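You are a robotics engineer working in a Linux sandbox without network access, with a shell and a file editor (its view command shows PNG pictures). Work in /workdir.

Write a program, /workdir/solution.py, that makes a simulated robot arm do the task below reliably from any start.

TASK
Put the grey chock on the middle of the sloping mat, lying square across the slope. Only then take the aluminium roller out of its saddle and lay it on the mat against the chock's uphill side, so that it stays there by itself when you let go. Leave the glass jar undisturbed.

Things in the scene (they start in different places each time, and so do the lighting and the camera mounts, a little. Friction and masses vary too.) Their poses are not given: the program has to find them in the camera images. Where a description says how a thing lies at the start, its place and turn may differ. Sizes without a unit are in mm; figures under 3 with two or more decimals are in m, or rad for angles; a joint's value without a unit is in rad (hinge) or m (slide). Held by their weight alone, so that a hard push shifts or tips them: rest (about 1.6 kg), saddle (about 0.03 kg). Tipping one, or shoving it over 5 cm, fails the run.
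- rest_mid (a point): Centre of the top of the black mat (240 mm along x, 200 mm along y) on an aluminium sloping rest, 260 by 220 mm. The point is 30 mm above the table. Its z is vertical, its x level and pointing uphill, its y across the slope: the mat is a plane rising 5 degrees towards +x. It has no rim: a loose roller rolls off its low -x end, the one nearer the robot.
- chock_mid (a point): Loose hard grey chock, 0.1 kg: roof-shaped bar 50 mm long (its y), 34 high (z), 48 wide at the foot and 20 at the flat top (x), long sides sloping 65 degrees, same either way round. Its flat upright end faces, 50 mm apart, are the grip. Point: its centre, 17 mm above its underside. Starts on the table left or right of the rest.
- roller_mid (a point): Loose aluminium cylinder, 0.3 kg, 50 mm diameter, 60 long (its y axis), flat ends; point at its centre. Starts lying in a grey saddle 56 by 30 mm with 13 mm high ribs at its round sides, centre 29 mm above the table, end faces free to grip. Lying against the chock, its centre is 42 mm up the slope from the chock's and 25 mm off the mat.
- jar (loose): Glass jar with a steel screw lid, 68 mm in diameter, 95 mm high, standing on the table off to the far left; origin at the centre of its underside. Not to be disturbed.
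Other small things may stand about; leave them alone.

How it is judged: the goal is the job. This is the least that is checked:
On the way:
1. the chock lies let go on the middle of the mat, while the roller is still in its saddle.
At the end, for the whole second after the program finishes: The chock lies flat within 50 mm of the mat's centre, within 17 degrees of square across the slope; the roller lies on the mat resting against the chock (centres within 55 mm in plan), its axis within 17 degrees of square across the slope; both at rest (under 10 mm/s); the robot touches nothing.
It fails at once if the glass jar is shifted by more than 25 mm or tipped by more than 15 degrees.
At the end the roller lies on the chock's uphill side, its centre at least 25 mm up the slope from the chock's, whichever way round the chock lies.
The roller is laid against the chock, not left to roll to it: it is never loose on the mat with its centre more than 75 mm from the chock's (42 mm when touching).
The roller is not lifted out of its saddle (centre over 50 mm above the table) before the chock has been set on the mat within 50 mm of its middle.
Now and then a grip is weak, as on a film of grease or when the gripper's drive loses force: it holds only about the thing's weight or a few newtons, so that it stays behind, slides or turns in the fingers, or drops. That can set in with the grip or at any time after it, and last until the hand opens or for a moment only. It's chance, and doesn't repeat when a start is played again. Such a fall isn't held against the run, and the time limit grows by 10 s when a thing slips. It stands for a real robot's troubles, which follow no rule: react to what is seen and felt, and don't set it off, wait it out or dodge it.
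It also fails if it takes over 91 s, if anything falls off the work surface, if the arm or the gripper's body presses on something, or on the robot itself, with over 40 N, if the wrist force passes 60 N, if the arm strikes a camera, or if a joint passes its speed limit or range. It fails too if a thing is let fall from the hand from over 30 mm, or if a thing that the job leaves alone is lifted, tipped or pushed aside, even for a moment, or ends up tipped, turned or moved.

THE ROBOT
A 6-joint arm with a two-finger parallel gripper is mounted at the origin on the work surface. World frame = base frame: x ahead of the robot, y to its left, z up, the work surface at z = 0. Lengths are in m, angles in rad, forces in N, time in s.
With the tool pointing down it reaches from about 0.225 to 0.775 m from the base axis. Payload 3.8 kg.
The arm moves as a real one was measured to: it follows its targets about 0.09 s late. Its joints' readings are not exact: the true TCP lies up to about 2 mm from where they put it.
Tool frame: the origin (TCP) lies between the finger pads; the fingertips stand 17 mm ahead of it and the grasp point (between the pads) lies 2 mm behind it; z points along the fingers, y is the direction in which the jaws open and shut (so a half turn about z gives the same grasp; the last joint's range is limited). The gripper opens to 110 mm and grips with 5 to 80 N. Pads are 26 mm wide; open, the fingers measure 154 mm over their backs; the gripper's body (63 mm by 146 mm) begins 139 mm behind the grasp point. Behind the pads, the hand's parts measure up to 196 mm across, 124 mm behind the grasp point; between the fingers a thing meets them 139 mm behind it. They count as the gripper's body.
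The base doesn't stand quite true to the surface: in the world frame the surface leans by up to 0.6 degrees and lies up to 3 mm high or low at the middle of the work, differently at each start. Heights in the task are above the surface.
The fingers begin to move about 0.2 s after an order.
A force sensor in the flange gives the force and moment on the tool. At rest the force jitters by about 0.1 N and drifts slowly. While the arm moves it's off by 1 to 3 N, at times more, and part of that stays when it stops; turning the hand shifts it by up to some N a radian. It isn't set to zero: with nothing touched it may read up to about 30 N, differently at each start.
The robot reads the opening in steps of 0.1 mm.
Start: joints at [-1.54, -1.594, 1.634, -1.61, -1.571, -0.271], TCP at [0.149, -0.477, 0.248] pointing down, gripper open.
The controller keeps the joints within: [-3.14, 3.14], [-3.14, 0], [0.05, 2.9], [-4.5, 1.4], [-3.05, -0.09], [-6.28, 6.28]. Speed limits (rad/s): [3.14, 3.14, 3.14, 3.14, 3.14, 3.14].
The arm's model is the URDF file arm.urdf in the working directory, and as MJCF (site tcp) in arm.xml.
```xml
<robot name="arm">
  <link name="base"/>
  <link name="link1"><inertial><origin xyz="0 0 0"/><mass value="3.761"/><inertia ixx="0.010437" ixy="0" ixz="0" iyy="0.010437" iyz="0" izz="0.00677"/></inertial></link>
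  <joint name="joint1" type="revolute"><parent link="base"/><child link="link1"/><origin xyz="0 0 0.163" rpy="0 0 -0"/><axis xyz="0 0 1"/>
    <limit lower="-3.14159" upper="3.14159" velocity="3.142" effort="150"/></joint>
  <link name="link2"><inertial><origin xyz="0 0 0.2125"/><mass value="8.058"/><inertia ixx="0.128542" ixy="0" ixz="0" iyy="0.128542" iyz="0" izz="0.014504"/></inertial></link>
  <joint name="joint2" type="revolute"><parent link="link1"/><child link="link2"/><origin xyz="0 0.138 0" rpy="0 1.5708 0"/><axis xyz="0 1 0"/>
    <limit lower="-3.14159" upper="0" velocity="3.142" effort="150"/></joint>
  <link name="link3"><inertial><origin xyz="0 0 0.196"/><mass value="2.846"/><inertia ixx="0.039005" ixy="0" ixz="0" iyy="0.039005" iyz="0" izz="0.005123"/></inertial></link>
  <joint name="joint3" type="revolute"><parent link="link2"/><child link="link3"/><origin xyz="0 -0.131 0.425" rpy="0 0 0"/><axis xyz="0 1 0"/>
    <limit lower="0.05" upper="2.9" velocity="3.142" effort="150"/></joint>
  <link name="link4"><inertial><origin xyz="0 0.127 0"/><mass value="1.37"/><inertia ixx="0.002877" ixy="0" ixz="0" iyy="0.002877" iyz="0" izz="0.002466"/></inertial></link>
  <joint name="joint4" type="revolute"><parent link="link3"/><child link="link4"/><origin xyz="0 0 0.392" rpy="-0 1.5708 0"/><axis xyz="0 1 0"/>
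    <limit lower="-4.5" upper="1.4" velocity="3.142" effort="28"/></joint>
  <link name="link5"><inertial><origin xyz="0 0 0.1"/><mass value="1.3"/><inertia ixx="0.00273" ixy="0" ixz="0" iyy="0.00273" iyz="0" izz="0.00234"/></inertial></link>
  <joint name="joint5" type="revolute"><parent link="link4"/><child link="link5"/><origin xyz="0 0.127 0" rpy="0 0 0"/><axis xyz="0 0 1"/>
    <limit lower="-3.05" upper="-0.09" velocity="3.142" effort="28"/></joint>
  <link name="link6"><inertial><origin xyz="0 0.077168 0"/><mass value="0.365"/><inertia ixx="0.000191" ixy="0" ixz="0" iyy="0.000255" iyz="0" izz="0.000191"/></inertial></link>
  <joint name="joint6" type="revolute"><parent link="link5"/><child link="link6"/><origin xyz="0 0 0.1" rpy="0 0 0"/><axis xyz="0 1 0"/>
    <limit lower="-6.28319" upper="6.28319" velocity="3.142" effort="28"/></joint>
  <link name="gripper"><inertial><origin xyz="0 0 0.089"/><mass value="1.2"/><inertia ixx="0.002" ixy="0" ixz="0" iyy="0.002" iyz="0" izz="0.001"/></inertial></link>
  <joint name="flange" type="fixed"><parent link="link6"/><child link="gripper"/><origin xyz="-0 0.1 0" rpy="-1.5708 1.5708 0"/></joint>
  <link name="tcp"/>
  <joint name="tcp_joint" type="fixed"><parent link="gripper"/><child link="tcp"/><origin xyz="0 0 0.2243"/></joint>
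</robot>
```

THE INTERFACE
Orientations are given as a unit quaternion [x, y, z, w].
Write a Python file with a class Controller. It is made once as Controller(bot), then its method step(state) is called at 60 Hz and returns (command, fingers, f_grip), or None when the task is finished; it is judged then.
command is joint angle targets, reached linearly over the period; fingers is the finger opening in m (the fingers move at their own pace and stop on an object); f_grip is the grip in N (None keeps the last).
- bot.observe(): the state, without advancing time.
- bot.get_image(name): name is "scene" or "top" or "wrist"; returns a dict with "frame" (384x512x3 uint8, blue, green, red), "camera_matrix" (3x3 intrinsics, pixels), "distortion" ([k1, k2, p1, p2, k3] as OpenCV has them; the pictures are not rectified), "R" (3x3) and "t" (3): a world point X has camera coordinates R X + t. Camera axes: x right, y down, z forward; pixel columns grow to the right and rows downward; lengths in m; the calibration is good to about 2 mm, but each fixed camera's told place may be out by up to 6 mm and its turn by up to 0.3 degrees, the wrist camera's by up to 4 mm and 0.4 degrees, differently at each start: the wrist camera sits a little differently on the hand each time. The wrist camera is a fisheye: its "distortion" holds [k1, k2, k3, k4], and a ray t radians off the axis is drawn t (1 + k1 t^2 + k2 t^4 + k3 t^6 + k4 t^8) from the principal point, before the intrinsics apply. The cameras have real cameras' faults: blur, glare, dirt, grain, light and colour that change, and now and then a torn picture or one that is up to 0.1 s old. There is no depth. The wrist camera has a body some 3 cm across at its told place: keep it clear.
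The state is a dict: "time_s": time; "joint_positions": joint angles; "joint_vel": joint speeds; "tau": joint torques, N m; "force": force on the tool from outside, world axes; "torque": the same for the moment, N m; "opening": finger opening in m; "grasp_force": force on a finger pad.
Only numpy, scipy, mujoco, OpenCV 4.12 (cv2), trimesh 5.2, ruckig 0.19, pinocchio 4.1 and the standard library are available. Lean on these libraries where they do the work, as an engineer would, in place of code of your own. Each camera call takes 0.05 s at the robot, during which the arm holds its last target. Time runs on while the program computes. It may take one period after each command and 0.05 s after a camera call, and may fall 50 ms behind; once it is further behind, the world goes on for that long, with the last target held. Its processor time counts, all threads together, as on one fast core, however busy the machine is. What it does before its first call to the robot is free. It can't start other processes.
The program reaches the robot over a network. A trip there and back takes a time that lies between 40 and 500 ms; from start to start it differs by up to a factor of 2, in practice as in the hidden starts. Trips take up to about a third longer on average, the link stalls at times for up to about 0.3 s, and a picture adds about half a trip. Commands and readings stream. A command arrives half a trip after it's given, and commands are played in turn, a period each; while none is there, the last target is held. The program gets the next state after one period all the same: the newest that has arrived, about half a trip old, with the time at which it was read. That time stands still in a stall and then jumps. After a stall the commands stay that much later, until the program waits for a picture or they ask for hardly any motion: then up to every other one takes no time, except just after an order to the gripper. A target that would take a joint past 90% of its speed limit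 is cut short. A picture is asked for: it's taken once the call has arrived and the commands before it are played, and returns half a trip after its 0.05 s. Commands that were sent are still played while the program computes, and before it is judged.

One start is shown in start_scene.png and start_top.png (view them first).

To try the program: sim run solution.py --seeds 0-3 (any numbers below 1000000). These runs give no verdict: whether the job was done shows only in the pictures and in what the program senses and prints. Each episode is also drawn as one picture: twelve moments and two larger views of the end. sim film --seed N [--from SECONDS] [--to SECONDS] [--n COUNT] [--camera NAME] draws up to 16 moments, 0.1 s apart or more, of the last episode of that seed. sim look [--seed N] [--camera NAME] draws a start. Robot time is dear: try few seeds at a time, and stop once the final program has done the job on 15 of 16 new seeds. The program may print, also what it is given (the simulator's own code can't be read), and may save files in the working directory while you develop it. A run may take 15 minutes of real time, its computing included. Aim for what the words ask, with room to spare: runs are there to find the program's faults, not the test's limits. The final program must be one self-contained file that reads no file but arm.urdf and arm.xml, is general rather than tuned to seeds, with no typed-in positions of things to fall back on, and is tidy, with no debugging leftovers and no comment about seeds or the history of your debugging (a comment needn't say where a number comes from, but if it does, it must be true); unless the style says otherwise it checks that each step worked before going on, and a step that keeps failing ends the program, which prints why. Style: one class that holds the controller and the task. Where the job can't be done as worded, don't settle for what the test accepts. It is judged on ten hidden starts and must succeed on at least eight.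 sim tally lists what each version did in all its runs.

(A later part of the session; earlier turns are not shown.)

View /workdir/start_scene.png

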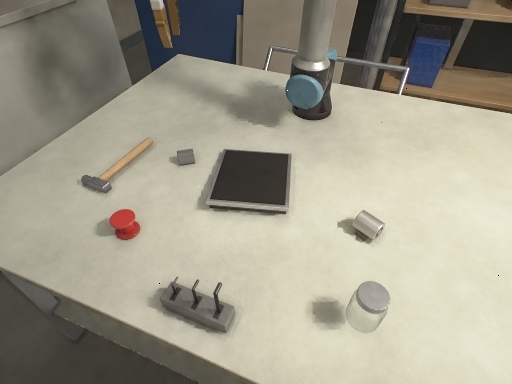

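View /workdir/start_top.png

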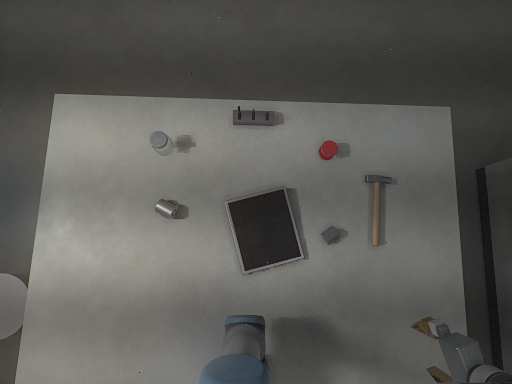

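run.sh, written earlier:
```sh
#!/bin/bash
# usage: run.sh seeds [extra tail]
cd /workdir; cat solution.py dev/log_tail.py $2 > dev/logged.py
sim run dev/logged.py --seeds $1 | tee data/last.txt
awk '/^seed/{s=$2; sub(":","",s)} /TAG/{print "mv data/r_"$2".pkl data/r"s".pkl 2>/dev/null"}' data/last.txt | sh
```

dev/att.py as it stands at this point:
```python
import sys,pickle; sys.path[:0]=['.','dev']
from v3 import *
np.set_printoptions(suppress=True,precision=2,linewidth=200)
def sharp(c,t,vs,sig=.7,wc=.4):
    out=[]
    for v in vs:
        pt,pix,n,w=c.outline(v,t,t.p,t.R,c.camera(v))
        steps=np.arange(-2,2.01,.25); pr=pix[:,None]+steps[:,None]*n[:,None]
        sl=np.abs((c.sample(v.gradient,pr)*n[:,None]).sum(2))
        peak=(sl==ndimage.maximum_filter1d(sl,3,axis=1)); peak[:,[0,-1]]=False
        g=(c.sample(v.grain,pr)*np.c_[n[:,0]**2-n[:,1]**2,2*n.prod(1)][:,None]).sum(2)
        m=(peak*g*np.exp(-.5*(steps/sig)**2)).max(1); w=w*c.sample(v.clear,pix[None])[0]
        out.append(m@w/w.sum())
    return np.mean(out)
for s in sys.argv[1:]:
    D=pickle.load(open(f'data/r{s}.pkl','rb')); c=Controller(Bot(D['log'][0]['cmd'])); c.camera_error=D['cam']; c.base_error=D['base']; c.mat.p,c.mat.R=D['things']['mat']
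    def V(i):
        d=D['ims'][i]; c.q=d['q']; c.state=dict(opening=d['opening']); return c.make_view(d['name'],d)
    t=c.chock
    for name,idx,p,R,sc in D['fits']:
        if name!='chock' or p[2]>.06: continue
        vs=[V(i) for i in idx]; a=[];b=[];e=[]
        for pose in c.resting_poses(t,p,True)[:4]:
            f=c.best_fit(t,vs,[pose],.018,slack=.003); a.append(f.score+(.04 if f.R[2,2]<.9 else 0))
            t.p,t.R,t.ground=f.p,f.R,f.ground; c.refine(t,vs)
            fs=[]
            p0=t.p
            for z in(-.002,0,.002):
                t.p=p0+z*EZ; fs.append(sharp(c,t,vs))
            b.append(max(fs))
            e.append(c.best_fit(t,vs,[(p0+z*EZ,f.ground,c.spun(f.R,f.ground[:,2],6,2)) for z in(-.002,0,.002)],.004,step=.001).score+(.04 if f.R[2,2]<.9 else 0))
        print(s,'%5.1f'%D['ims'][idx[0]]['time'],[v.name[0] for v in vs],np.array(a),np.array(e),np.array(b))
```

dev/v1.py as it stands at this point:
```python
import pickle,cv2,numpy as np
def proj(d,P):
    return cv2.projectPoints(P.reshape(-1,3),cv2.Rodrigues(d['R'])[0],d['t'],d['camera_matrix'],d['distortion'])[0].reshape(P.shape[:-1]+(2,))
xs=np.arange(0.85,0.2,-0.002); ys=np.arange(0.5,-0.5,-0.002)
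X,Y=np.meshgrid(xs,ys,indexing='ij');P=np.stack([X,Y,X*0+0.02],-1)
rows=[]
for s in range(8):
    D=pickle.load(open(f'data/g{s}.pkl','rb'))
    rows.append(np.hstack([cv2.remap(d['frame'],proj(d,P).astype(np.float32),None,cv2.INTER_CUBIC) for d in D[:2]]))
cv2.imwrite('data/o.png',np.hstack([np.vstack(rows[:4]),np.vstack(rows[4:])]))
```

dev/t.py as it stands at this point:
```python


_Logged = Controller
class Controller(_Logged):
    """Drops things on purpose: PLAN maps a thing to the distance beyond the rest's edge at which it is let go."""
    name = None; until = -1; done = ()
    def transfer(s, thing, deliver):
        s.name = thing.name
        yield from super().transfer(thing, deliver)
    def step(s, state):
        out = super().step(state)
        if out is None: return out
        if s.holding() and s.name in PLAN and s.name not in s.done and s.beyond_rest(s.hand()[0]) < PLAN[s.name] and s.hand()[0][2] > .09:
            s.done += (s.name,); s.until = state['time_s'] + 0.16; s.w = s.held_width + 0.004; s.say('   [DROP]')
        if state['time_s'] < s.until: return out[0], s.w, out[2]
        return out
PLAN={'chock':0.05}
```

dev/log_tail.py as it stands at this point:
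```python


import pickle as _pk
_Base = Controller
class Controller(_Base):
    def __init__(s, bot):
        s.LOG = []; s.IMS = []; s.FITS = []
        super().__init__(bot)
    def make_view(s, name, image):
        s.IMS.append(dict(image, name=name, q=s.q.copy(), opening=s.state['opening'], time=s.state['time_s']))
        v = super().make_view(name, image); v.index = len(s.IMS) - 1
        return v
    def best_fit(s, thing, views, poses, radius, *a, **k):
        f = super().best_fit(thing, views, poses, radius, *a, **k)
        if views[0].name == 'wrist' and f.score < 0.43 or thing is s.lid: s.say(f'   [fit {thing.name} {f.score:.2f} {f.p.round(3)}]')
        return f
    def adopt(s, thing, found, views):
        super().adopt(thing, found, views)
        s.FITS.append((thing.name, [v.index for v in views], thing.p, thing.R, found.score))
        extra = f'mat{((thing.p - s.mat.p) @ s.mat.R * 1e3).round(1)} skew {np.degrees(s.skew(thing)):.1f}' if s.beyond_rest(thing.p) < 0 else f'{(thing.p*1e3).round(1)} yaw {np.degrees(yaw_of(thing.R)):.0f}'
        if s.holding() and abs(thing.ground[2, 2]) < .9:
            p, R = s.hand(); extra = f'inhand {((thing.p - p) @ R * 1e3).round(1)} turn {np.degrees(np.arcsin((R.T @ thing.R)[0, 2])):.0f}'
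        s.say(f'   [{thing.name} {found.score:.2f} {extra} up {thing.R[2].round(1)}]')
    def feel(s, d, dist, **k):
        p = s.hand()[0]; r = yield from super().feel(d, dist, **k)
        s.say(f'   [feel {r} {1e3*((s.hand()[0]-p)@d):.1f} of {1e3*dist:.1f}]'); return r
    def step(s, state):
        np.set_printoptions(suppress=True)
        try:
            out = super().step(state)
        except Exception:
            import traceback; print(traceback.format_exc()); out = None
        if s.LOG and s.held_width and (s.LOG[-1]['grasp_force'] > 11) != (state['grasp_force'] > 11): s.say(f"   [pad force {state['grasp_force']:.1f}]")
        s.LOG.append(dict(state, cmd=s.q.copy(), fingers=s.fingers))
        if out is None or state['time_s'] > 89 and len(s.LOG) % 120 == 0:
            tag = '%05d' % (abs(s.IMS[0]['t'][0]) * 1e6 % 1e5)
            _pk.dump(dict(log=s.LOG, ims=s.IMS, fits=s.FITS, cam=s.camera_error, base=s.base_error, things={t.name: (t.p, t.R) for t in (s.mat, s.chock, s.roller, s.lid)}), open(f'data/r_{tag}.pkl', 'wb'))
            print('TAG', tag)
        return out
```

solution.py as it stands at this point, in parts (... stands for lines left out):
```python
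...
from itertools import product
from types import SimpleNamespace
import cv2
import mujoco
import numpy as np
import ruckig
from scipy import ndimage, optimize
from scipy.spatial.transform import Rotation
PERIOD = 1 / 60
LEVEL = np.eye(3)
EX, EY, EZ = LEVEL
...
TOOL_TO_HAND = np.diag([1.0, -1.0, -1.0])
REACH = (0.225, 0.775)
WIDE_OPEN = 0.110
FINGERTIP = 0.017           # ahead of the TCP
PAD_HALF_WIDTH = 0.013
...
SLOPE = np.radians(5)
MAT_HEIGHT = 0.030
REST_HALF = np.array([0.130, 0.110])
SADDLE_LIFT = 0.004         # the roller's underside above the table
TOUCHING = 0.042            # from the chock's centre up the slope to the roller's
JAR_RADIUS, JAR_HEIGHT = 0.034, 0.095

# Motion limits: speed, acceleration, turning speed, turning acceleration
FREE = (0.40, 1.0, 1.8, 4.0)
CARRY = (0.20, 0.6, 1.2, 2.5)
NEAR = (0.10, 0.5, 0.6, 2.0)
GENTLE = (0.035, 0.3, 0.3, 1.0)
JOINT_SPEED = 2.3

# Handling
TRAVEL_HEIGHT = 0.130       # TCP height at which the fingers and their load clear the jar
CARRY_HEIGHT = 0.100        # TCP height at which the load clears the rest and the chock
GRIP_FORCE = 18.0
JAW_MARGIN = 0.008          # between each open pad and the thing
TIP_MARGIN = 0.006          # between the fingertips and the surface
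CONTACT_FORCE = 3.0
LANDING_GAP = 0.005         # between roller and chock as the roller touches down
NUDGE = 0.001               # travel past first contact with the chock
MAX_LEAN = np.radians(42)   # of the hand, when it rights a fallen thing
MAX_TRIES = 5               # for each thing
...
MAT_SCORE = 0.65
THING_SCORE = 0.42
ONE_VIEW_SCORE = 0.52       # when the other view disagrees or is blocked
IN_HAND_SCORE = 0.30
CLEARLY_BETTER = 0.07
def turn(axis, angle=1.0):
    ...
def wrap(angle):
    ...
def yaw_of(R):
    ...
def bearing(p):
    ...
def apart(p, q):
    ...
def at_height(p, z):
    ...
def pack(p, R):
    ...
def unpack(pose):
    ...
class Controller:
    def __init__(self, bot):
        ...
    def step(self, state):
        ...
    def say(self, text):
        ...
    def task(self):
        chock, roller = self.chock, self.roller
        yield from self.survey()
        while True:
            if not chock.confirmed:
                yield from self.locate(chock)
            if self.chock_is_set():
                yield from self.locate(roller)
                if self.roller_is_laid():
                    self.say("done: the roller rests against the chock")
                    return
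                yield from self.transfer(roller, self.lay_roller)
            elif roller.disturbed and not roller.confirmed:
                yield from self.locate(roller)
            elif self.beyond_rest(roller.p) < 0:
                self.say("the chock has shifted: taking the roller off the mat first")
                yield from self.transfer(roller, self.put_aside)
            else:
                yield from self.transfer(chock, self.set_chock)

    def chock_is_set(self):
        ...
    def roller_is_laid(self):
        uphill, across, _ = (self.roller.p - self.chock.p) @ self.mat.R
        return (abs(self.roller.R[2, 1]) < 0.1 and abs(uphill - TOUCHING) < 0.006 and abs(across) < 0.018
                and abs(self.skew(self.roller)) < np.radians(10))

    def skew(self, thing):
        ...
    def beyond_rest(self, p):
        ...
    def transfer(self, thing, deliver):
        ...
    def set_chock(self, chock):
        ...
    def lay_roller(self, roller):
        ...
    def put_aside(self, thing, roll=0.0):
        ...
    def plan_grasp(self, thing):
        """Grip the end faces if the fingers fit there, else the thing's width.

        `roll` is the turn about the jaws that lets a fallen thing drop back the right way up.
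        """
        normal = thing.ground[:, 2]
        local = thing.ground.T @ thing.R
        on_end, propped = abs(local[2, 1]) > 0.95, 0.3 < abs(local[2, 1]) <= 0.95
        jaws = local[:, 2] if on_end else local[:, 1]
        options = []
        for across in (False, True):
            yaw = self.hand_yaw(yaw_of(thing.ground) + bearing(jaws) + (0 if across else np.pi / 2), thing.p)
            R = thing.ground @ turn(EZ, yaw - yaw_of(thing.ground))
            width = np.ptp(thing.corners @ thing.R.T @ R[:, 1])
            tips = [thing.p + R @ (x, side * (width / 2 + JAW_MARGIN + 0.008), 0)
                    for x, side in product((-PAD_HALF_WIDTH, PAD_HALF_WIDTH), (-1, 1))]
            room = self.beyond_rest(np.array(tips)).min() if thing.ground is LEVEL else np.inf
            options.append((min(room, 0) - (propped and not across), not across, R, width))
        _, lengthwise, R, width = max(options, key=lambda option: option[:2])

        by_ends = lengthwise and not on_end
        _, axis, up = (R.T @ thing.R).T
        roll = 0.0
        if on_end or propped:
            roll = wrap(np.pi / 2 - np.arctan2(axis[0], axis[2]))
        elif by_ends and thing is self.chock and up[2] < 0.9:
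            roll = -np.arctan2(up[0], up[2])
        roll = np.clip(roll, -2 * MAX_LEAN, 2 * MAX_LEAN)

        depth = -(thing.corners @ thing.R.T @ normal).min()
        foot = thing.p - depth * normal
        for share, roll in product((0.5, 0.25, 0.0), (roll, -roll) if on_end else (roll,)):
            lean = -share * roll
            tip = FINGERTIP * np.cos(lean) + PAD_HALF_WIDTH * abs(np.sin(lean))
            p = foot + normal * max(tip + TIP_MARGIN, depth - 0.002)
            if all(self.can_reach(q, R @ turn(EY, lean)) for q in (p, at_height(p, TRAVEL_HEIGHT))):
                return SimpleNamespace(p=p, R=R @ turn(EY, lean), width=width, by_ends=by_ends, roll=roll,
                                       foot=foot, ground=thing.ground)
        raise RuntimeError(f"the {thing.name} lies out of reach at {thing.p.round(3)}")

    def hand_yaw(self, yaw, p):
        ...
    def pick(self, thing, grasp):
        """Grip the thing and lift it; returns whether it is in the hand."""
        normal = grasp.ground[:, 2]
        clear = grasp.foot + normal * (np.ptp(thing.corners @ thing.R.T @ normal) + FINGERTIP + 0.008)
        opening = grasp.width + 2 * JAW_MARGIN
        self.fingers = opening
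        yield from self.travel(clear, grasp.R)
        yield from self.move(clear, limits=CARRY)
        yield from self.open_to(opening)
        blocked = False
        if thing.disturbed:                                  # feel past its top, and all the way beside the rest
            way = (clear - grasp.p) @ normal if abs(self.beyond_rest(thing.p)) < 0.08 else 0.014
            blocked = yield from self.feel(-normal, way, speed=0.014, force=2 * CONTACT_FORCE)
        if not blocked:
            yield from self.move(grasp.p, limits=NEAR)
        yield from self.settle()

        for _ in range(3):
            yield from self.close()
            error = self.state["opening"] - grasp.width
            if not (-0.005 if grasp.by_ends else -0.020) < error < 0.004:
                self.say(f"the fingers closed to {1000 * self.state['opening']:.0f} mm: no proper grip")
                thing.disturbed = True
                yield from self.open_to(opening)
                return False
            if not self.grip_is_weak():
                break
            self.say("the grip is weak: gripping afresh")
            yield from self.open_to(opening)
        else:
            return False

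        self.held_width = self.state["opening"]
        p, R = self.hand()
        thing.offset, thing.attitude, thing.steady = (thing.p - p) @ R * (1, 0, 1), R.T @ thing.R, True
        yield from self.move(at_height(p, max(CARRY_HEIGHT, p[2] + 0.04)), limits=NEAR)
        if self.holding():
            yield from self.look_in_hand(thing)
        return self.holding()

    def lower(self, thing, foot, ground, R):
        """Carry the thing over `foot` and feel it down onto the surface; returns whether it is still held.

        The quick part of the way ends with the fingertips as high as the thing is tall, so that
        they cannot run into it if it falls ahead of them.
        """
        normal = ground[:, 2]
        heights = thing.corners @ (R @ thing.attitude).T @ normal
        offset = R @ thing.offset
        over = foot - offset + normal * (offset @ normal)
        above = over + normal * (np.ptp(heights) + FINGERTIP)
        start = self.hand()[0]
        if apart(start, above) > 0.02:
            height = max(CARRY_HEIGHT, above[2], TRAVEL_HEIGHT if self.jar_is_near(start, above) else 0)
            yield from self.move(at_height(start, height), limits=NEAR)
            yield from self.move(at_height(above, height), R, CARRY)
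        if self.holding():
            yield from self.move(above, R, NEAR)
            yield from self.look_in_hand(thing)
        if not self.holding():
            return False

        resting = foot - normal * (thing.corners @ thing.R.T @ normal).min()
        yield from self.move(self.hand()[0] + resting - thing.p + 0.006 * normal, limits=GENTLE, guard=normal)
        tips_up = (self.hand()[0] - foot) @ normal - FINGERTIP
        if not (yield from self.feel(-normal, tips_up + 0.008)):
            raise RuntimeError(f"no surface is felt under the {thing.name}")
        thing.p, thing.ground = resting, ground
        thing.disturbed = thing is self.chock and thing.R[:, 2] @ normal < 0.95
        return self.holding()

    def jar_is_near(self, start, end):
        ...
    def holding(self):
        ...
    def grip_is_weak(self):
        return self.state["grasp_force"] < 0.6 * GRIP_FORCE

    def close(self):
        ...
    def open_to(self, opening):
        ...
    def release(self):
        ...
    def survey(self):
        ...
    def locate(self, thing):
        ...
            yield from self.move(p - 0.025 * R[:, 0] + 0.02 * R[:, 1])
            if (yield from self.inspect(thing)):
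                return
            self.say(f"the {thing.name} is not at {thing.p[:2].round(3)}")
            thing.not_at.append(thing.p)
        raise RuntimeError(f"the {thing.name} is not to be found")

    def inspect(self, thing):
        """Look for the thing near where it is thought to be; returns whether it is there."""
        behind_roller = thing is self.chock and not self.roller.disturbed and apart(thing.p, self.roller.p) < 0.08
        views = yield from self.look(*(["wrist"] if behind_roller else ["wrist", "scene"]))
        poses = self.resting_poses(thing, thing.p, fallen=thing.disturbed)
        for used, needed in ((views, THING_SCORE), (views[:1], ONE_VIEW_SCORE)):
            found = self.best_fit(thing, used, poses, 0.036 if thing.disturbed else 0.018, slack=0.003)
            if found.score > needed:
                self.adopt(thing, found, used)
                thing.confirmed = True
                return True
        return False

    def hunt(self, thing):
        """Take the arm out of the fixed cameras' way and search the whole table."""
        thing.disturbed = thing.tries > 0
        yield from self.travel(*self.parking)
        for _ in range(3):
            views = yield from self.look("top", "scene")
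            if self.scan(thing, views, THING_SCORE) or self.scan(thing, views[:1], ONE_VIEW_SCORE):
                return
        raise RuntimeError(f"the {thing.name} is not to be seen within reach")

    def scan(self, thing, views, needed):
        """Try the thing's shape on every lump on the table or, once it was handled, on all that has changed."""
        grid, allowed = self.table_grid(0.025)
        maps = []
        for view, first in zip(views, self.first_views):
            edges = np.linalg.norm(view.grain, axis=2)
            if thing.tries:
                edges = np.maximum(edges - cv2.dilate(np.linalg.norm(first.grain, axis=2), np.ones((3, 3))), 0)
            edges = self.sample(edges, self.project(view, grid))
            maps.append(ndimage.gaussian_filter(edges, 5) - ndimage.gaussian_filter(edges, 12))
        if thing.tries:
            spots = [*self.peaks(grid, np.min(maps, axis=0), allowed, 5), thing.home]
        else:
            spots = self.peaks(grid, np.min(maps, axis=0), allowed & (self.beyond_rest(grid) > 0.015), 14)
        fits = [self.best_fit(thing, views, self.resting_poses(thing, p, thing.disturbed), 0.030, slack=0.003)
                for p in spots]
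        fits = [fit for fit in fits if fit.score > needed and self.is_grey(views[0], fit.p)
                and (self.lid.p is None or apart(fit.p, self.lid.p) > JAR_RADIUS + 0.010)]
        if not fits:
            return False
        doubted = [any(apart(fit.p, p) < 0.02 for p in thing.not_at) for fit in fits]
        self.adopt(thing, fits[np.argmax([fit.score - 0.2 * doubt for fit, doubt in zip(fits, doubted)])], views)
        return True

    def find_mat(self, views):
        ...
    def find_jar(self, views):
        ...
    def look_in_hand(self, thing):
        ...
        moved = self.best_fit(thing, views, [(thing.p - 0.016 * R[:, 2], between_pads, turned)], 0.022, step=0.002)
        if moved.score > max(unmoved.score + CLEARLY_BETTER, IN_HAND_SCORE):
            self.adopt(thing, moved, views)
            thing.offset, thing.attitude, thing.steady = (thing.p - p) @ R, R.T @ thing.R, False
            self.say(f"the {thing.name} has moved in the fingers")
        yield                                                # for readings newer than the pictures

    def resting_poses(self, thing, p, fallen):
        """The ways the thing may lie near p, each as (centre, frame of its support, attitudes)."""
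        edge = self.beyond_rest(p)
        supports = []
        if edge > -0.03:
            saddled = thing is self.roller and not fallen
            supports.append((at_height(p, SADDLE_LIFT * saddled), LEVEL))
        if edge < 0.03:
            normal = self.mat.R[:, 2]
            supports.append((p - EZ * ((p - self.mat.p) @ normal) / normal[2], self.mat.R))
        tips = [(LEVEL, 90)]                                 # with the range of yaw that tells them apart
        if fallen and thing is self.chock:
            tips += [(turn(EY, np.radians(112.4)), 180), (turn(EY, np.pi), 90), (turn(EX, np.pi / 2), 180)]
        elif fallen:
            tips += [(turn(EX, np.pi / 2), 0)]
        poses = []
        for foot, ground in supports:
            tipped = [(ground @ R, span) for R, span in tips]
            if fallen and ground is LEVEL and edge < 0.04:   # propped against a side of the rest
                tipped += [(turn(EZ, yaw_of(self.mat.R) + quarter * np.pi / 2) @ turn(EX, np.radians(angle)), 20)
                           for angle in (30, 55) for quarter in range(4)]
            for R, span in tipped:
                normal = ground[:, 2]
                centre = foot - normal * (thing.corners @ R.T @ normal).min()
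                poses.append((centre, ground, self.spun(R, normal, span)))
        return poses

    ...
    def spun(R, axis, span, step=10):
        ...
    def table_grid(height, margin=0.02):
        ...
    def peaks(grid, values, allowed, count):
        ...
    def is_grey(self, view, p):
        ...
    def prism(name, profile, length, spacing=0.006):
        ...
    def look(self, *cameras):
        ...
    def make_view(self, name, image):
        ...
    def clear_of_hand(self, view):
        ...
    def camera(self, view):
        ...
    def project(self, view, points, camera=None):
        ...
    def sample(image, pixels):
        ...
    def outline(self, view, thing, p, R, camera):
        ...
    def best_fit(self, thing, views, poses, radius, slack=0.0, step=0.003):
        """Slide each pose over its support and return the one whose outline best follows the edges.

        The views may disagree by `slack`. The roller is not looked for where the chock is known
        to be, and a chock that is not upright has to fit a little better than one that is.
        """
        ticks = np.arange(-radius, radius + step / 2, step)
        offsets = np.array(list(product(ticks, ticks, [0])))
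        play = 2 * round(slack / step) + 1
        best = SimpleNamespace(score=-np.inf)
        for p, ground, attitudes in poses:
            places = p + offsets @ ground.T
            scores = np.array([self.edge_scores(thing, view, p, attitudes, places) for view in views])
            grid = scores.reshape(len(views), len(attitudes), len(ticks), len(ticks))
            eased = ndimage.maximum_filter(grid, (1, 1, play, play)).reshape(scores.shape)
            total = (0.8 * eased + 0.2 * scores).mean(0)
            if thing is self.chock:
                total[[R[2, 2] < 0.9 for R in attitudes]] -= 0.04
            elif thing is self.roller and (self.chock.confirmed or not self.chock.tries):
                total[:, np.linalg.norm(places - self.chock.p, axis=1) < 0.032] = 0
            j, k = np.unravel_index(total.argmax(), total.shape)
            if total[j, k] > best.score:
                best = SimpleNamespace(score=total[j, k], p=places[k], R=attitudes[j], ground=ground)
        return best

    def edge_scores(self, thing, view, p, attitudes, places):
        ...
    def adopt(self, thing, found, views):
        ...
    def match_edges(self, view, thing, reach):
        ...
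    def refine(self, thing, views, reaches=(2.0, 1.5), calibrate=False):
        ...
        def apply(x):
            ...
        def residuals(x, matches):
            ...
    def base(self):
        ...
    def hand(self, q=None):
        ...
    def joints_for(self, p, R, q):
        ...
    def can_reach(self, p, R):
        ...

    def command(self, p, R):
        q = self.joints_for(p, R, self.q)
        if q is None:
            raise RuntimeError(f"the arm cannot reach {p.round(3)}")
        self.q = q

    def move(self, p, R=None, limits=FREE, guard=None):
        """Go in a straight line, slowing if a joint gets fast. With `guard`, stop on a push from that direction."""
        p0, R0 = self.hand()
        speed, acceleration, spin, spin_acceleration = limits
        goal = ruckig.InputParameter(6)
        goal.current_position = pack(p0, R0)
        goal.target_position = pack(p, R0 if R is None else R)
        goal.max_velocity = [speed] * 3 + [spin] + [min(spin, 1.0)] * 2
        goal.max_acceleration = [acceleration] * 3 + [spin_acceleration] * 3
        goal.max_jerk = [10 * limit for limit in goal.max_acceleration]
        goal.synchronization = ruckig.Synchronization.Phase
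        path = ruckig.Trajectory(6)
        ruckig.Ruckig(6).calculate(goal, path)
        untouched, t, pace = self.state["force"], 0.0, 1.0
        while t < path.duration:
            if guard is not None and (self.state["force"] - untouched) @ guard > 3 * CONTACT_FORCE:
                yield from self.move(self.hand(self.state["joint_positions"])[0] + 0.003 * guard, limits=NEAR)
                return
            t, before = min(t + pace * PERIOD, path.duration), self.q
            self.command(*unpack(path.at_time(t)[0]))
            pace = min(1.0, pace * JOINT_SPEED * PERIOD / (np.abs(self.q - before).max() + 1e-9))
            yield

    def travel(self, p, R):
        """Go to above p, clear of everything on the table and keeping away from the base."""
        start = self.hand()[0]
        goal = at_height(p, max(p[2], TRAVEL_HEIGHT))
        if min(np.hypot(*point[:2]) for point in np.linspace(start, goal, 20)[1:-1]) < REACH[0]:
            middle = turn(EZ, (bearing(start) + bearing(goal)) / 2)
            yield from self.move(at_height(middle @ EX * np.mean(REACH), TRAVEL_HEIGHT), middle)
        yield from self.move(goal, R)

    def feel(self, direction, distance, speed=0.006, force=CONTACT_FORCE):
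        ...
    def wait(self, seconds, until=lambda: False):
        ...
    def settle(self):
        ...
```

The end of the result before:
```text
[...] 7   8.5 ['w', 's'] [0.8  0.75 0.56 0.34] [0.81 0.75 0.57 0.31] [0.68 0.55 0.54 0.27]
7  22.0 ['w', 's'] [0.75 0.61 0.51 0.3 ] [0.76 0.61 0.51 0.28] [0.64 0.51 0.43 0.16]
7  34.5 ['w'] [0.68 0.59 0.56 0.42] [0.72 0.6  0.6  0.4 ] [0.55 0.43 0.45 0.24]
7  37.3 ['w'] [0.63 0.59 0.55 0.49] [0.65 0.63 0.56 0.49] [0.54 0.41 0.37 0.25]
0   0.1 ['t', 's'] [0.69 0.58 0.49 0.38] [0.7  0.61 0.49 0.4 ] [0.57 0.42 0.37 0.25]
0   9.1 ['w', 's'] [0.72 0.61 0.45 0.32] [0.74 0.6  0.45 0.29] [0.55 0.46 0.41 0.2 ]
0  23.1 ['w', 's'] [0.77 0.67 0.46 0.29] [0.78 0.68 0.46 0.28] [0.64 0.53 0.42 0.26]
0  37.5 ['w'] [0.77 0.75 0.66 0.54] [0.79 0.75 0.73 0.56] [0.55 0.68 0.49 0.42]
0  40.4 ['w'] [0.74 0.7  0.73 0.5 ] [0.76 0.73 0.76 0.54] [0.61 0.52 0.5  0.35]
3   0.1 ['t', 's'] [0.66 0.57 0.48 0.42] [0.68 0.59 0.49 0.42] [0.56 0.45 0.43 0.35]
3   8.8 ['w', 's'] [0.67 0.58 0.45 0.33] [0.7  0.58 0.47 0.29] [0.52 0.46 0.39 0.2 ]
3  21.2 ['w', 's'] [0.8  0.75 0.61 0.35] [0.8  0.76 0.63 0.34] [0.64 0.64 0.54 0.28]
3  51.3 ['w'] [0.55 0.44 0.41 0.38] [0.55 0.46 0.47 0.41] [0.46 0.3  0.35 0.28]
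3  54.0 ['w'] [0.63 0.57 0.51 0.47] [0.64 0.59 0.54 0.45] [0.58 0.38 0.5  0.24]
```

```bash
cd /workdir; cat > dev/t.py <<'E'


_Logged = Controller
class Controller(_Logged):
    def sides(s):
        c = s.chock
        yield from s.locate(c)
        p, R = s.hand()
        for d in (0.15, -0.15):
            yield from s.travel(p + d * R[:, 1] + 0.04 * R[:, 0], R)
            yield from s.look('wrist')
    def task(s):
        c = s.chock
        yield from s.survey()
        yield from s.sides()
        for spot, ground in ((at_height(c.p, 0), LEVEL), (s.mat.p, s.mat.R)):
            g = s.plan_grasp(c)
            if ground is LEVEL:
                g.R = g.R @ turn(EY, MAX_LEAN); g.p = g.p + .005 * EZ; R = g.R @ turn(EY, -2 * MAX_LEAN)
            else:
                g.R = turn(EZ, yaw_of(g.R)); R = ground
            c.disturbed = False
            yield from s.pick(c, g)
            yield from s.lower(c, spot, ground, R)
            yield from s.release()
            yield from s.move(at_height(s.hand()[0], TRAVEL_HEIGHT), limits=CARRY)
            c.disturbed = True
            yield from s.sides()
E
dev/run.sh 4,6 dev/t.py | grep -v fit
cat > dev/att2.py <<'E'
import sys; sys.argv,A=sys.argv[:1],sys.argv[1:]
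exec(open('dev/att.py').read())
rows=[]
for s in A:
    D=pickle.load(open(f'data/r{s}.pkl','rb')); c=Controller(Bot(D['log'][0]['cmd'])); c.camera_error=D['cam']; c.base_error=D['base']; c.mat.p,c.mat.R=D['things']['mat']
    def V(i):
        d=D['ims'][i]; c.q=d['q']; c.state=dict(opening=d['opening']); return c.make_view(d['name'],d)
    t=c.chock
    for name,idx,p,R,sc in D['fits']:
      if name!='chock' or p[2]>.06 or idx[0]<2 or idx[-1]+2>=len(D['ims']) or D['ims'][idx[-1]+2]['name']!='wrist': continue
      j=idx[-1]; t.p,t.R=p,R; rows.append(np.hstack([draw(c,V(i),t,z=4) for i in (j-1,j,j+1,j+2)]))
      for ii in (idx,idx+[j+1],idx+[j+2]):
        vs=[V(i) for i in ii]; a=[];b=[];e=[]
        for pose in c.resting_poses(t,p,True)[:3]:
            f=c.best_fit(t,vs,[pose],.018,slack=.003); a.append(f.score+(.04 if f.R[2,2]<.9 else 0))
            t.p,t.R,t.ground=f.p,f.R,f.ground; c.refine(t,vs); p0=t.p
            b.append(sharp(c,t,vs))
            e.append(c.best_fit(t,vs,[(p0,f.ground,c.spun(f.R,f.ground[:,2],6,2))],.004,step=.001).score+(.04 if f.R[2,2]<.9 else 0))
        print(s,'%5.1f'%D['ims'][idx[0]]['time'],ii,np.array(a),np.array(e),np.array(b))
cv2.imwrite('data/o.png',np.vstack(rows))
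E
python dev/att2.py 4 6
```

View /workdir/data/o.png

```text
seed 4: ran (48.87 s, 0.85 s of it while the program computed)
  peaks (forces smoothed over 0.04 s; joint_speed as a share of its limit): {'wrist_N': 23.65, 'joint_speed': 0.57}
  printed:
      5.8 s     [chock 0.68 [503.6 236.   17. ] yaw -12 up [0. 0. 1.]]
      5.8 s     [roller 0.57 [ 463.1 -212.1   29. ] yaw -11 up [0. 0. 1.]]
      8.2 s     [chock 0.73 [503.4 236.4  17. ] yaw -13 up [0. 0. 1.]]
     23.6 s     [feel True 3.2 of 23.8]
     26.4 s     [chock 0.69 [493.3 239.1  15.7] yaw 169 up [-0.9  0.  -0.4]]
     41.7 s     [feel True 5.6 of 24.3]
     43.7 s     [chock 0.63 mat[ 0.5 -0.2 15.7] skew -1.1 up [-0.9 -0.  -0.5]]
    TAG 03284
seed 6: ran (47.58 s, 0.79 s of it while the program computed)
  peaks (forces smoothed over 0.04 s; joint_speed as a share of its limit): {'wrist_N': 15.48, 'joint_speed': 0.57}
  printed:
      5.8 s     [chock 0.70 [ 552.5 -191.4   17. ] yaw -51 up [0. 0. 1.]]
      5.8 s     [roller 0.62 [515.9 353.2  29. ] yaw -2 up [0. 0. 1.]]
      8.1 s     [chock 0.65 [ 551.8 -191.4   17. ] yaw -51 up [0. 0. 1.]]
     14.8 s     [pad force 18.0]
     23.3 s     [feel True 3.9 of 23.8]
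     26.2 s     [chock 0.54 [ 549.3 -188.    15.7] yaw 130 up [-0.9  0.  -0.4]]
     40.5 s     [feel True 6.7 of 24.3]
     42.4 s     [chock 0.67 mat[-2.1  0.3 15.7] skew -1.1 up [-0.9 -0.  -0.5]]
    TAG 18821
seed 4 drawn, picture: /workdir/pics/film_24_4.png
seed 6 drawn, picture: /workdir/pics/film_24_6.png
2 run
4   8.2 [4, 5] [0.73 0.71 0.49] [0.74 0.72 0.45] [0.64 0.57 0.39]
4   8.2 [4, 5, 6] [0.68 0.63 0.41] [0.68 0.64 0.41] [0.54 0.47 0.29]
4   8.2 [4, 5, 7] [0.7  0.66 0.44] [0.71 0.67 0.43] [0.57 0.48 0.25]
4  26.4 [12, 13] [0.61 0.72 0.57] [0.6  0.72 0.51] [0.46 0.6  0.42]
4  26.4 [12, 13, 14] [0.55 0.65 0.49] [0.53 0.64 0.38] [0.37 0.54 0.22]
4  26.4 [12, 13, 15] [0.53 0.65 0.47] [0.53 0.63 0.38] [0.33 0.5  0.23]
4  43.7 [20, 21] [0.51 0.68 0.32] [0.47 0.68 0.23] [0.35 0.48 0.15]
4  43.7 [20, 21, 22] [0.49 0.63 0.3 ] [0.44 0.64 0.24] [0.29 0.48 0.12]
4  43.7 [20, 21, 23] [0.54 0.71 0.3 ] [0.48 0.69 0.29] [0.29 0.48 0.22]
6   8.1 [4, 5] [0.65 0.54 0.41] [0.65 0.54 0.41] [0.51 0.44 0.29]
6   8.1 [4, 5, 6] [0.57 0.48 0.37] [0.56 0.47 0.34] [0.44 0.4  0.28]
6   8.1 [4, 5, 7] [0.65 0.54 0.4 ] [0.65 0.55 0.37] [0.52 0.44 0.31]
6  26.2 [12, 13] [0.51 0.58 0.36] [0.49 0.59 0.34] [0.36 0.49 0.29]
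6  26.2 [12, 13, 14] [0.46 0.55 0.31] [0.44 0.57 0.29] [0.33 0.47 0.22]
6  26.2 [12, 13, 15] [0.49 0.59 0.37] [0.47 0.59 0.36] [0.35 0.5  0.23]
6  42.4 [20, 21] [0.56 0.7  0.4 ] [0.58 0.68 0.41] [0.49 0.57 0.39]
6  42.4 [20, 21, 22] [0.48 0.64 0.29] [0.48 0.62 0.28] [0.41 0.51 0.25]
6  42.4 [20, 21, 23] [0.55 0.68 0.35] [0.54 0.68 0.31] [0.42 0.56 0.28]
```

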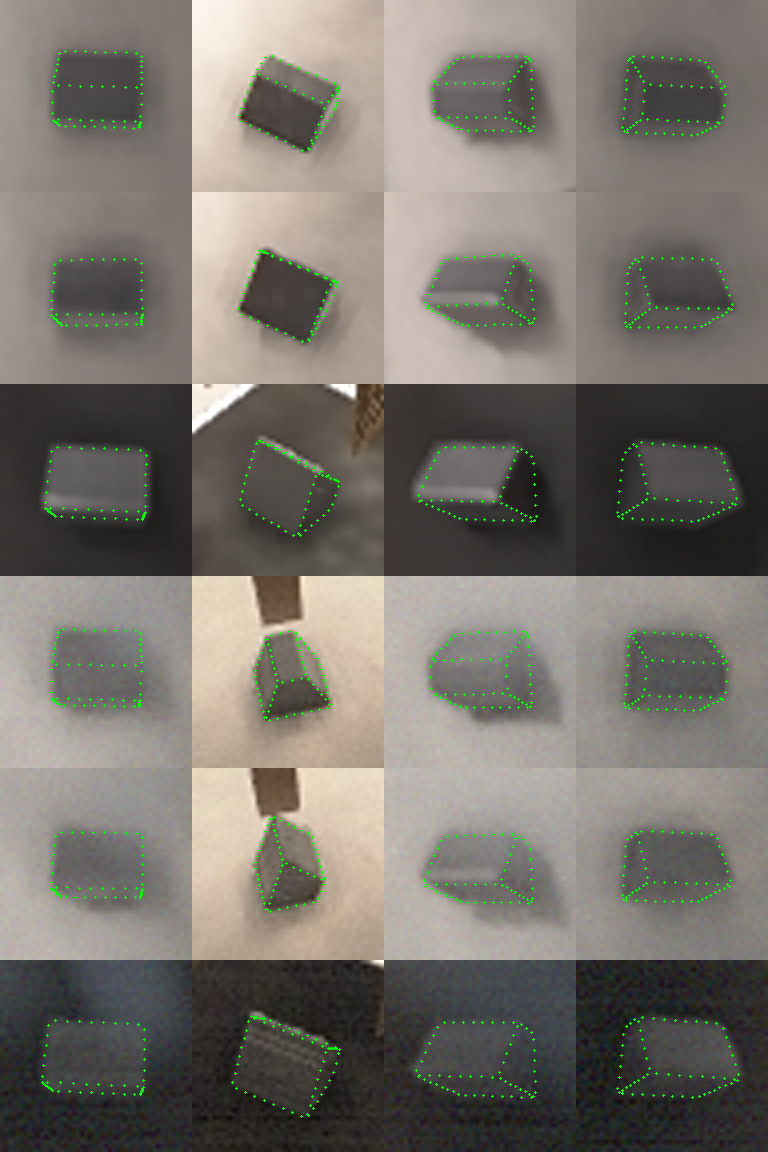

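```bash
cd /workdir; python - <<'E'
s=open('solution.py').read()
def rep(a,b):
    global s
    assert s.count(a)==1,(s.count(a),a)
    s=s.replace(a,b)
a=s.index("    def inspect(self"); b=s.index("    def hunt(")
s=s[:a]+'''    def inspect(self, thing):
        """Look for the thing near where it is thought to be; returns whether it is there."""
        behind_roller = (thing is self.chock and apart(thing.p, self.roller.p) < 0.08
                         and not thing.disturbed and not self.roller.disturbed)
        views = yield from self.look(*(["wrist"] if behind_roller else ["wrist", "scene"]))
        poses = self.resting_poses(thing, thing.p)
        for views, needed in ((views, THING_SCORE), (views[:1], ONE_VIEW_SCORE)):
            fits = [self.best_fit(thing, views, [pose], 0.036 if thing.disturbed else 0.018, slack=0.003)
                    for pose in poses]
            found = max(fits, key=lambda fit: fit.score)
            if found.score > needed:
                break
        else:
            return False

        rivals = [fit for fit in fits if fit.score > found.score - CLEARLY_BETTER]
        if thing is self.chock and len(rivals) > 1:          # only its end face shows well which way up it lies
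            R = turn(EZ, self.hand_yaw(yaw_of(found.R), found.p))
            viewpoints = [found.p + R @ (0.03, side * 0.15, 0) for side in (-1, 1)]
            yield from self.travel(min(viewpoints, key=lambda p: abs(np.hypot(*p[:2]) - np.mean(REACH))), R)
            views = views + (yield from self.look("wrist"))
            poses = [(fit.p, fit.ground, self.spun(fit.R, fit.ground[:, 2], 10, step=5)) for fit in rivals]
            found = self.best_fit(thing, views, poses, 0.006, slack=0.003)
        self.adopt(thing, found, views)
        thing.confirmed = True
        return True

'''+s[b:]
rep("self.resting_poses(thing, p, thing.disturbed), 0.030, slack=0.003)\n                for p in spots]","self.resting_poses(thing, p), 0.030, slack=0.003) for p in spots]")
rep("def resting_poses(self, thing, p, fallen):","def resting_poses(self, thing, p):")
rep("        edge = self.beyond_rest(p)\n","        edge, fallen = self.beyond_rest(p), thing.disturbed\n")
rep("attitudes]] -= 0.04","attitudes]] -= 0.02")
rep("""        thing.disturbed = thing is self.chock and thing.R[:, 2] @ normal < 0.95
""","""        thing.disturbed = thing is self.chock and (thing.disturbed or not thing.steady)
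""")
rep("""            if self.chock_is_set():
""","""            if self.chock_is_set():
                chock.disturbed = False
""")
rep("< 0.6 * GRIP_FORCE","< 0.85 * GRIP_FORCE")
rep("abs(uphill - TOUCHING) < 0.006","abs(uphill - TOUCHING) < 0.008")
rep("p[2] + 0.04)), limits=NEAR)","p[2] + 0.04)), limits=NEAR, unless=self.grip_is_weak)")
rep("""            yield from self.move(at_height(above, height), R, CARRY)
""","""            yield from self.move(at_height(above, height), R, CARRY)
        elif np.allclose(self.hand()[1], R, atol=0.05):      # going straight back down
            above[2] = min(above[2], start[2])
""")
a=s.index("        yield from self.move(self.hand()[0] + resting"); b=s.index("        thing.p, thing.ground = resting")
s=s[:a]+'''        untouched = self.state["force"]
        if not (yield from self.move(self.hand()[0] + resting - thing.p + 0.006 * normal, limits=GENTLE,
                                     unless=lambda: (self.state["force"] - untouched) @ normal > 2 * CONTACT_FORCE)):
            yield from self.move(self.hand(self.state["joint_positions"])[0] + 0.003 * normal, limits=NEAR)
        if self.grip_is_weak():                              # it will slide rather than push back
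            yield from self.feel(-normal, 0.010)
        elif not (yield from self.feel(-normal, (self.hand()[0] - foot) @ normal - FINGERTIP + 0.012)):
            raise RuntimeError(f"no surface is felt under the {thing.name}")
'''+s[b:]
rep('''limits=FREE, guard=None):
        """Go in a straight line, slowing if a joint gets fast. With `guard`, stop on a push from that direction."""''','''limits=FREE, unless=lambda: False):
        """Go in a straight line, slowing if a joint gets fast. Brakes and returns False once `unless` holds."""''')
a=s.index("        untouched, t, pace = "); b=s.index("    def travel(")
s=s[:a]+'''        t, pace, braking = 0.0, 1.0, False
        while t < path.duration and pace > 0:
            t, before = min(t + pace * PERIOD, path.duration), self.q
            self.command(*unpack(path.at_time(t)[0]))
            yield
            braking = braking or unless()
            if braking:
                pace -= PERIOD * BRAKING / speed
            else:
                pace = min(1.0, pace * JOINT_SPEED * PERIOD / (np.abs(self.q - before).max() + 1e-9))
        return not braking

'''+s[b:]
rep("JOINT_SPEED = 2.3\n","JOINT_SPEED = 2.3\nBRAKING = 1.5\n")
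rep("options.append((min(room, 0) - (propped and not across), not across, R, width))\n        _, lengthwise, R, width =","options.append((min(room, 0) - (propped and not across), not across, R, width, propped or room < 0.015))\n        _, lengthwise, R, width, tight =")
rep("foot=foot, ground=thing.ground)","tight=tight, foot=foot, ground=thing.ground)")
rep("if abs(self.beyond_rest(thing.p)) < 0.08 else 0.014","if grasp.tight else 0.014")
open('solution.py','w').write(s)
E
sed -i "s/> 11) != (state\['grasp_force'\] > 11)/> 15.3) != (state['grasp_force'] > 15.3)/; s/f.score < 0.43 or thing is s.lid/f.score < 0.43 and radius > .01 and not thing.disturbed and not s.holding() or thing is s.lid/" dev/log_tail.py
(cat dev/drop_tail.py; echo "PLAN={'chock':0.05}") > dev/t.py; dev/run.sh 4 dev/t.py; dev/run.sh 1,8,9
```

```text
seed 4: stopped at 91.01 s: out of time (91.01 s, 2.71 s of it while the program computed)
  peaks (forces smoothed over 0.04 s; joint_speed as a share of its limit): {'wrist_N': 19.35, 'joint_speed': 0.73}
  printed:
      5.9 s     [fit lid 0.55 [0.77  0.268 0.09 ]]
      5.9 s     [chock 0.68 [503.6 235.9  17. ] yaw -12 up [0. 0. 1.]]
      5.9 s     [roller 0.57 [ 463.  -212.2   29. ] yaw -11 up [0. 0. 1.]]
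      8.6 s     [chock 0.73 [503.3 236.3  17. ] yaw -13 up [0. 0. 1.]]
      8.6 s  picking up the chock at [0.503 0.236 0.017]
     14.1 s     [DROP]
     14.4 s     [pad force 3.2]
     15.2 s  the chock has slipped out of the fingers
     19.2 s  the chock is not at [0.543 0.108]
     22.6 s     [chock 0.65 [549.9 178.4  25. ] yaw 112 up [0. 1. 0.]]
     26.0 s     [chock 0.59 [548.5 178.6  25. ] yaw 110 up [0. 1. 0.]]
     26.0 s  picking up the chock at [0.548 0.179 0.025]
     29.9 s     [feel False 14.0 of 14.0]
     33.3 s  the chock lies awkwardly: moving it to bare table
     39.9 s     [feel True 4.2 of 27.7]
     44.9 s     [chock 0.67 [508.2 232.5  15.7] yaw 26 up [-0.9  0.  -0.4]]
     44.9 s  picking up the chock at [0.508 0.232 0.016]
     48.4 s     [feel False 14.0 of 14.0]
     51.7 s  the chock lies awkwardly: moving it to bare table
     58.6 s     [feel True 4.7 of 28.6]
     61.4 s     [chock 0.73 [508.8 228.8  17. ] yaw -66 up [0. 0. 1.]]
     61.4 s  picking up the chock at [0.509 0.229 0.017]
     64.5 s     [feel False 14.0 of 14.0]
     74.3 s     [feel True 5.2 of 24.0]
     76.4 s     [chock 0.70 mat[-2.1 -0.2 17. ] skew 0.7 up [ 0.1 -0.   1. ]]
     78.3 s     [roller 0.56 [ 461.9 -211.1   29. ] yaw -12 up [0. 0. 1.]]
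     78.3 s  picking up the roller at [ 0.462 -0.211  0.029]
     89.3 s     [feel True 7.8 of 24.0]
     89.4 s     [chock 0.70 mat[-1.9  1.3 17. ] skew 0.9 up [ 0.1 -0.   1. ]]
     89.4 s  closing a gap of 4.7 mm to the chock
    TAG 03284
seed 4 drawn, picture: /workdir/pics/film_25_4.png
1 run
seed 1: ran (39.2 s, 1.17 s of it while the program computed)
  peaks (forces smoothed over 0.04 s; joint_speed as a share of its limit): {'wrist_N': 16.88, 'joint_speed': 0.57}
  printed:
      5.7 s     [fit lid 0.74 [0.726 0.264 0.09 ]]
      5.7 s     [chock 0.74 [499.2 273.8  17. ] yaw 2 up [0. 0. 1.]]
      5.7 s     [roller 0.64 [ 527.1 -309.9   29. ] yaw -5 up [0. 0. 1.]]
      8.5 s     [chock 0.71 [501.9 273.6  17. ] yaw 0 up [0. 0. 1.]]
      8.5 s  picking up the chock at [0.502 0.274 0.017]
     19.1 s     [feel True 6.0 of 24.0]
     21.0 s     [chock 0.76 mat[-4.6 -0.  17. ] skew 1.0 up [ 0.1 -0.   1. ]]
     23.1 s     [roller 0.58 [ 526.7 -310.8   29. ] yaw -4 up [0. 0. 1.]]
     23.1 s  picking up the roller at [ 0.527 -0.311  0.029]
     34.3 s     [feel True 6.3 of 24.0]
     34.4 s     [chock 0.72 mat[-5.   0.8 17. ] skew 0.6 up [ 0.1 -0.   1. ]]
     34.4 s  closing a gap of 5.4 mm to the chock
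     37.0 s     [chock 0.71 mat[-7.7  0.5 17. ] skew -0.6 up [0.1 0.  1. ]]
     37.4 s     [roller 0.73 mat[35.5  0.3 25. ] skew 0.6 up [ 0.1 -0.   1. ]]
     37.4 s  done: the roller rests against the chock
    TAG 13012
seed 8: ran (40.11 s, 1.03 s of it while the program computed)
  peaks (forces smoothed over 0.04 s; joint_speed as a share of its limit): {'wrist_N': 22.81, 'joint_speed': 0.57}
  printed:
      6.2 s     [fit lid 0.65 [0.738 0.308 0.09 ]]
      6.2 s     [chock 0.72 [ 463.5 -230.3   17. ] yaw -58 up [0. 0. 1.]]
      6.2 s     [roller 0.60 [683.3 180.9  29. ] yaw -23 up [0. 0. 1.]]
      9.0 s     [chock 0.71 [ 463.6 -230.1   17. ] yaw -58 up [0. 0. 1.]]
      9.0 s  picking up the chock at [ 0.464 -0.23   0.017]
     20.7 s     [feel True 6.2 of 24.0]
     22.6 s     [chock 0.80 mat[-1.7 -0.7 17. ] skew 0.7 up [ 0.1 -0.   1. ]]
     24.6 s     [roller 0.55 [682.6 180.9  29. ] yaw -24 up [0. 0. 1.]]
     24.6 s  picking up the roller at [0.683 0.181 0.029]
     35.0 s     [feel True 4.8 of 24.0]
     35.1 s     [chock 0.71 mat[-1.4  0.5 17. ] skew 0.7 up [ 0.1 -0.   1. ]]
     35.1 s  closing a gap of 4.8 mm to the chock
     37.9 s     [chock 0.70 mat[-4.1  0.  17. ] skew 1.1 up [ 0.1 -0.   1. ]]
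     38.2 s     [roller 0.77 mat[39.7 -0.5 25. ] skew 0.1 up [ 0.1 -0.   1. ]]
     38.2 s  done: the roller rests against the chock
    TAG 35839
seed 9: ran (38.57 s, 1.14 s of it while the program computed)
  peaks (forces smoothed over 0.04 s; joint_speed as a share of its limit): {'wrist_N': 14.89, 'joint_speed': 0.57}
  printed:
      5.5 s     [fit lid 0.57 [0.718 0.28  0.09 ]]
      5.5 s     [chock 0.59 [ 359.2 -373.5   17. ] yaw -53 up [0. 0. 1.]]
      5.5 s     [roller 0.58 [460.6 237.7  29. ] yaw 17 up [0. 0. 1.]]
      8.4 s     [chock 0.56 [ 359.8 -372.2   17. ] yaw -52 up [0. 0. 1.]]
      8.4 s  picking up the chock at [ 0.36  -0.372  0.017]
     11.3 s  the grip is weak: gripping afresh
     20.8 s     [feel True 9.0 of 24.0]
     22.7 s     [chock 0.80 mat[-2.4  1.6 17. ] skew -1.5 up [0.1 0.  1. ]]
     24.3 s     [roller 0.56 [455.9 239.7  29. ] yaw 15 up [0. 0. 1.]]
     24.3 s  picking up the roller at [0.456 0.24  0.029]
     33.8 s     [feel True 3.9 of 24.0]
     33.9 s     [chock 0.78 mat[-2.   4.1 17. ] skew 1.9 up [ 0.1 -0.   1. ]]
     33.9 s  closing a gap of 4.7 mm to the chock
     36.4 s     [chock 0.72 mat[-2.   3.4 17. ] skew 0.4 up [ 0.1 -0.   1. ]]
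     36.9 s     [roller 0.71 mat[38.6  3.6 25. ] skew -1.4 up [0.1 0.  1. ]]
     36.9 s  done: the roller rests against the chock
    TAG 11305
seed 1 drawn, picture: /workdir/pics/film_28_1.png
seed 8 drawn, picture: /workdir/pics/film_28_8.png
seed 9 drawn, picture: /workdir/pics/film_28_9.png
3 run
```

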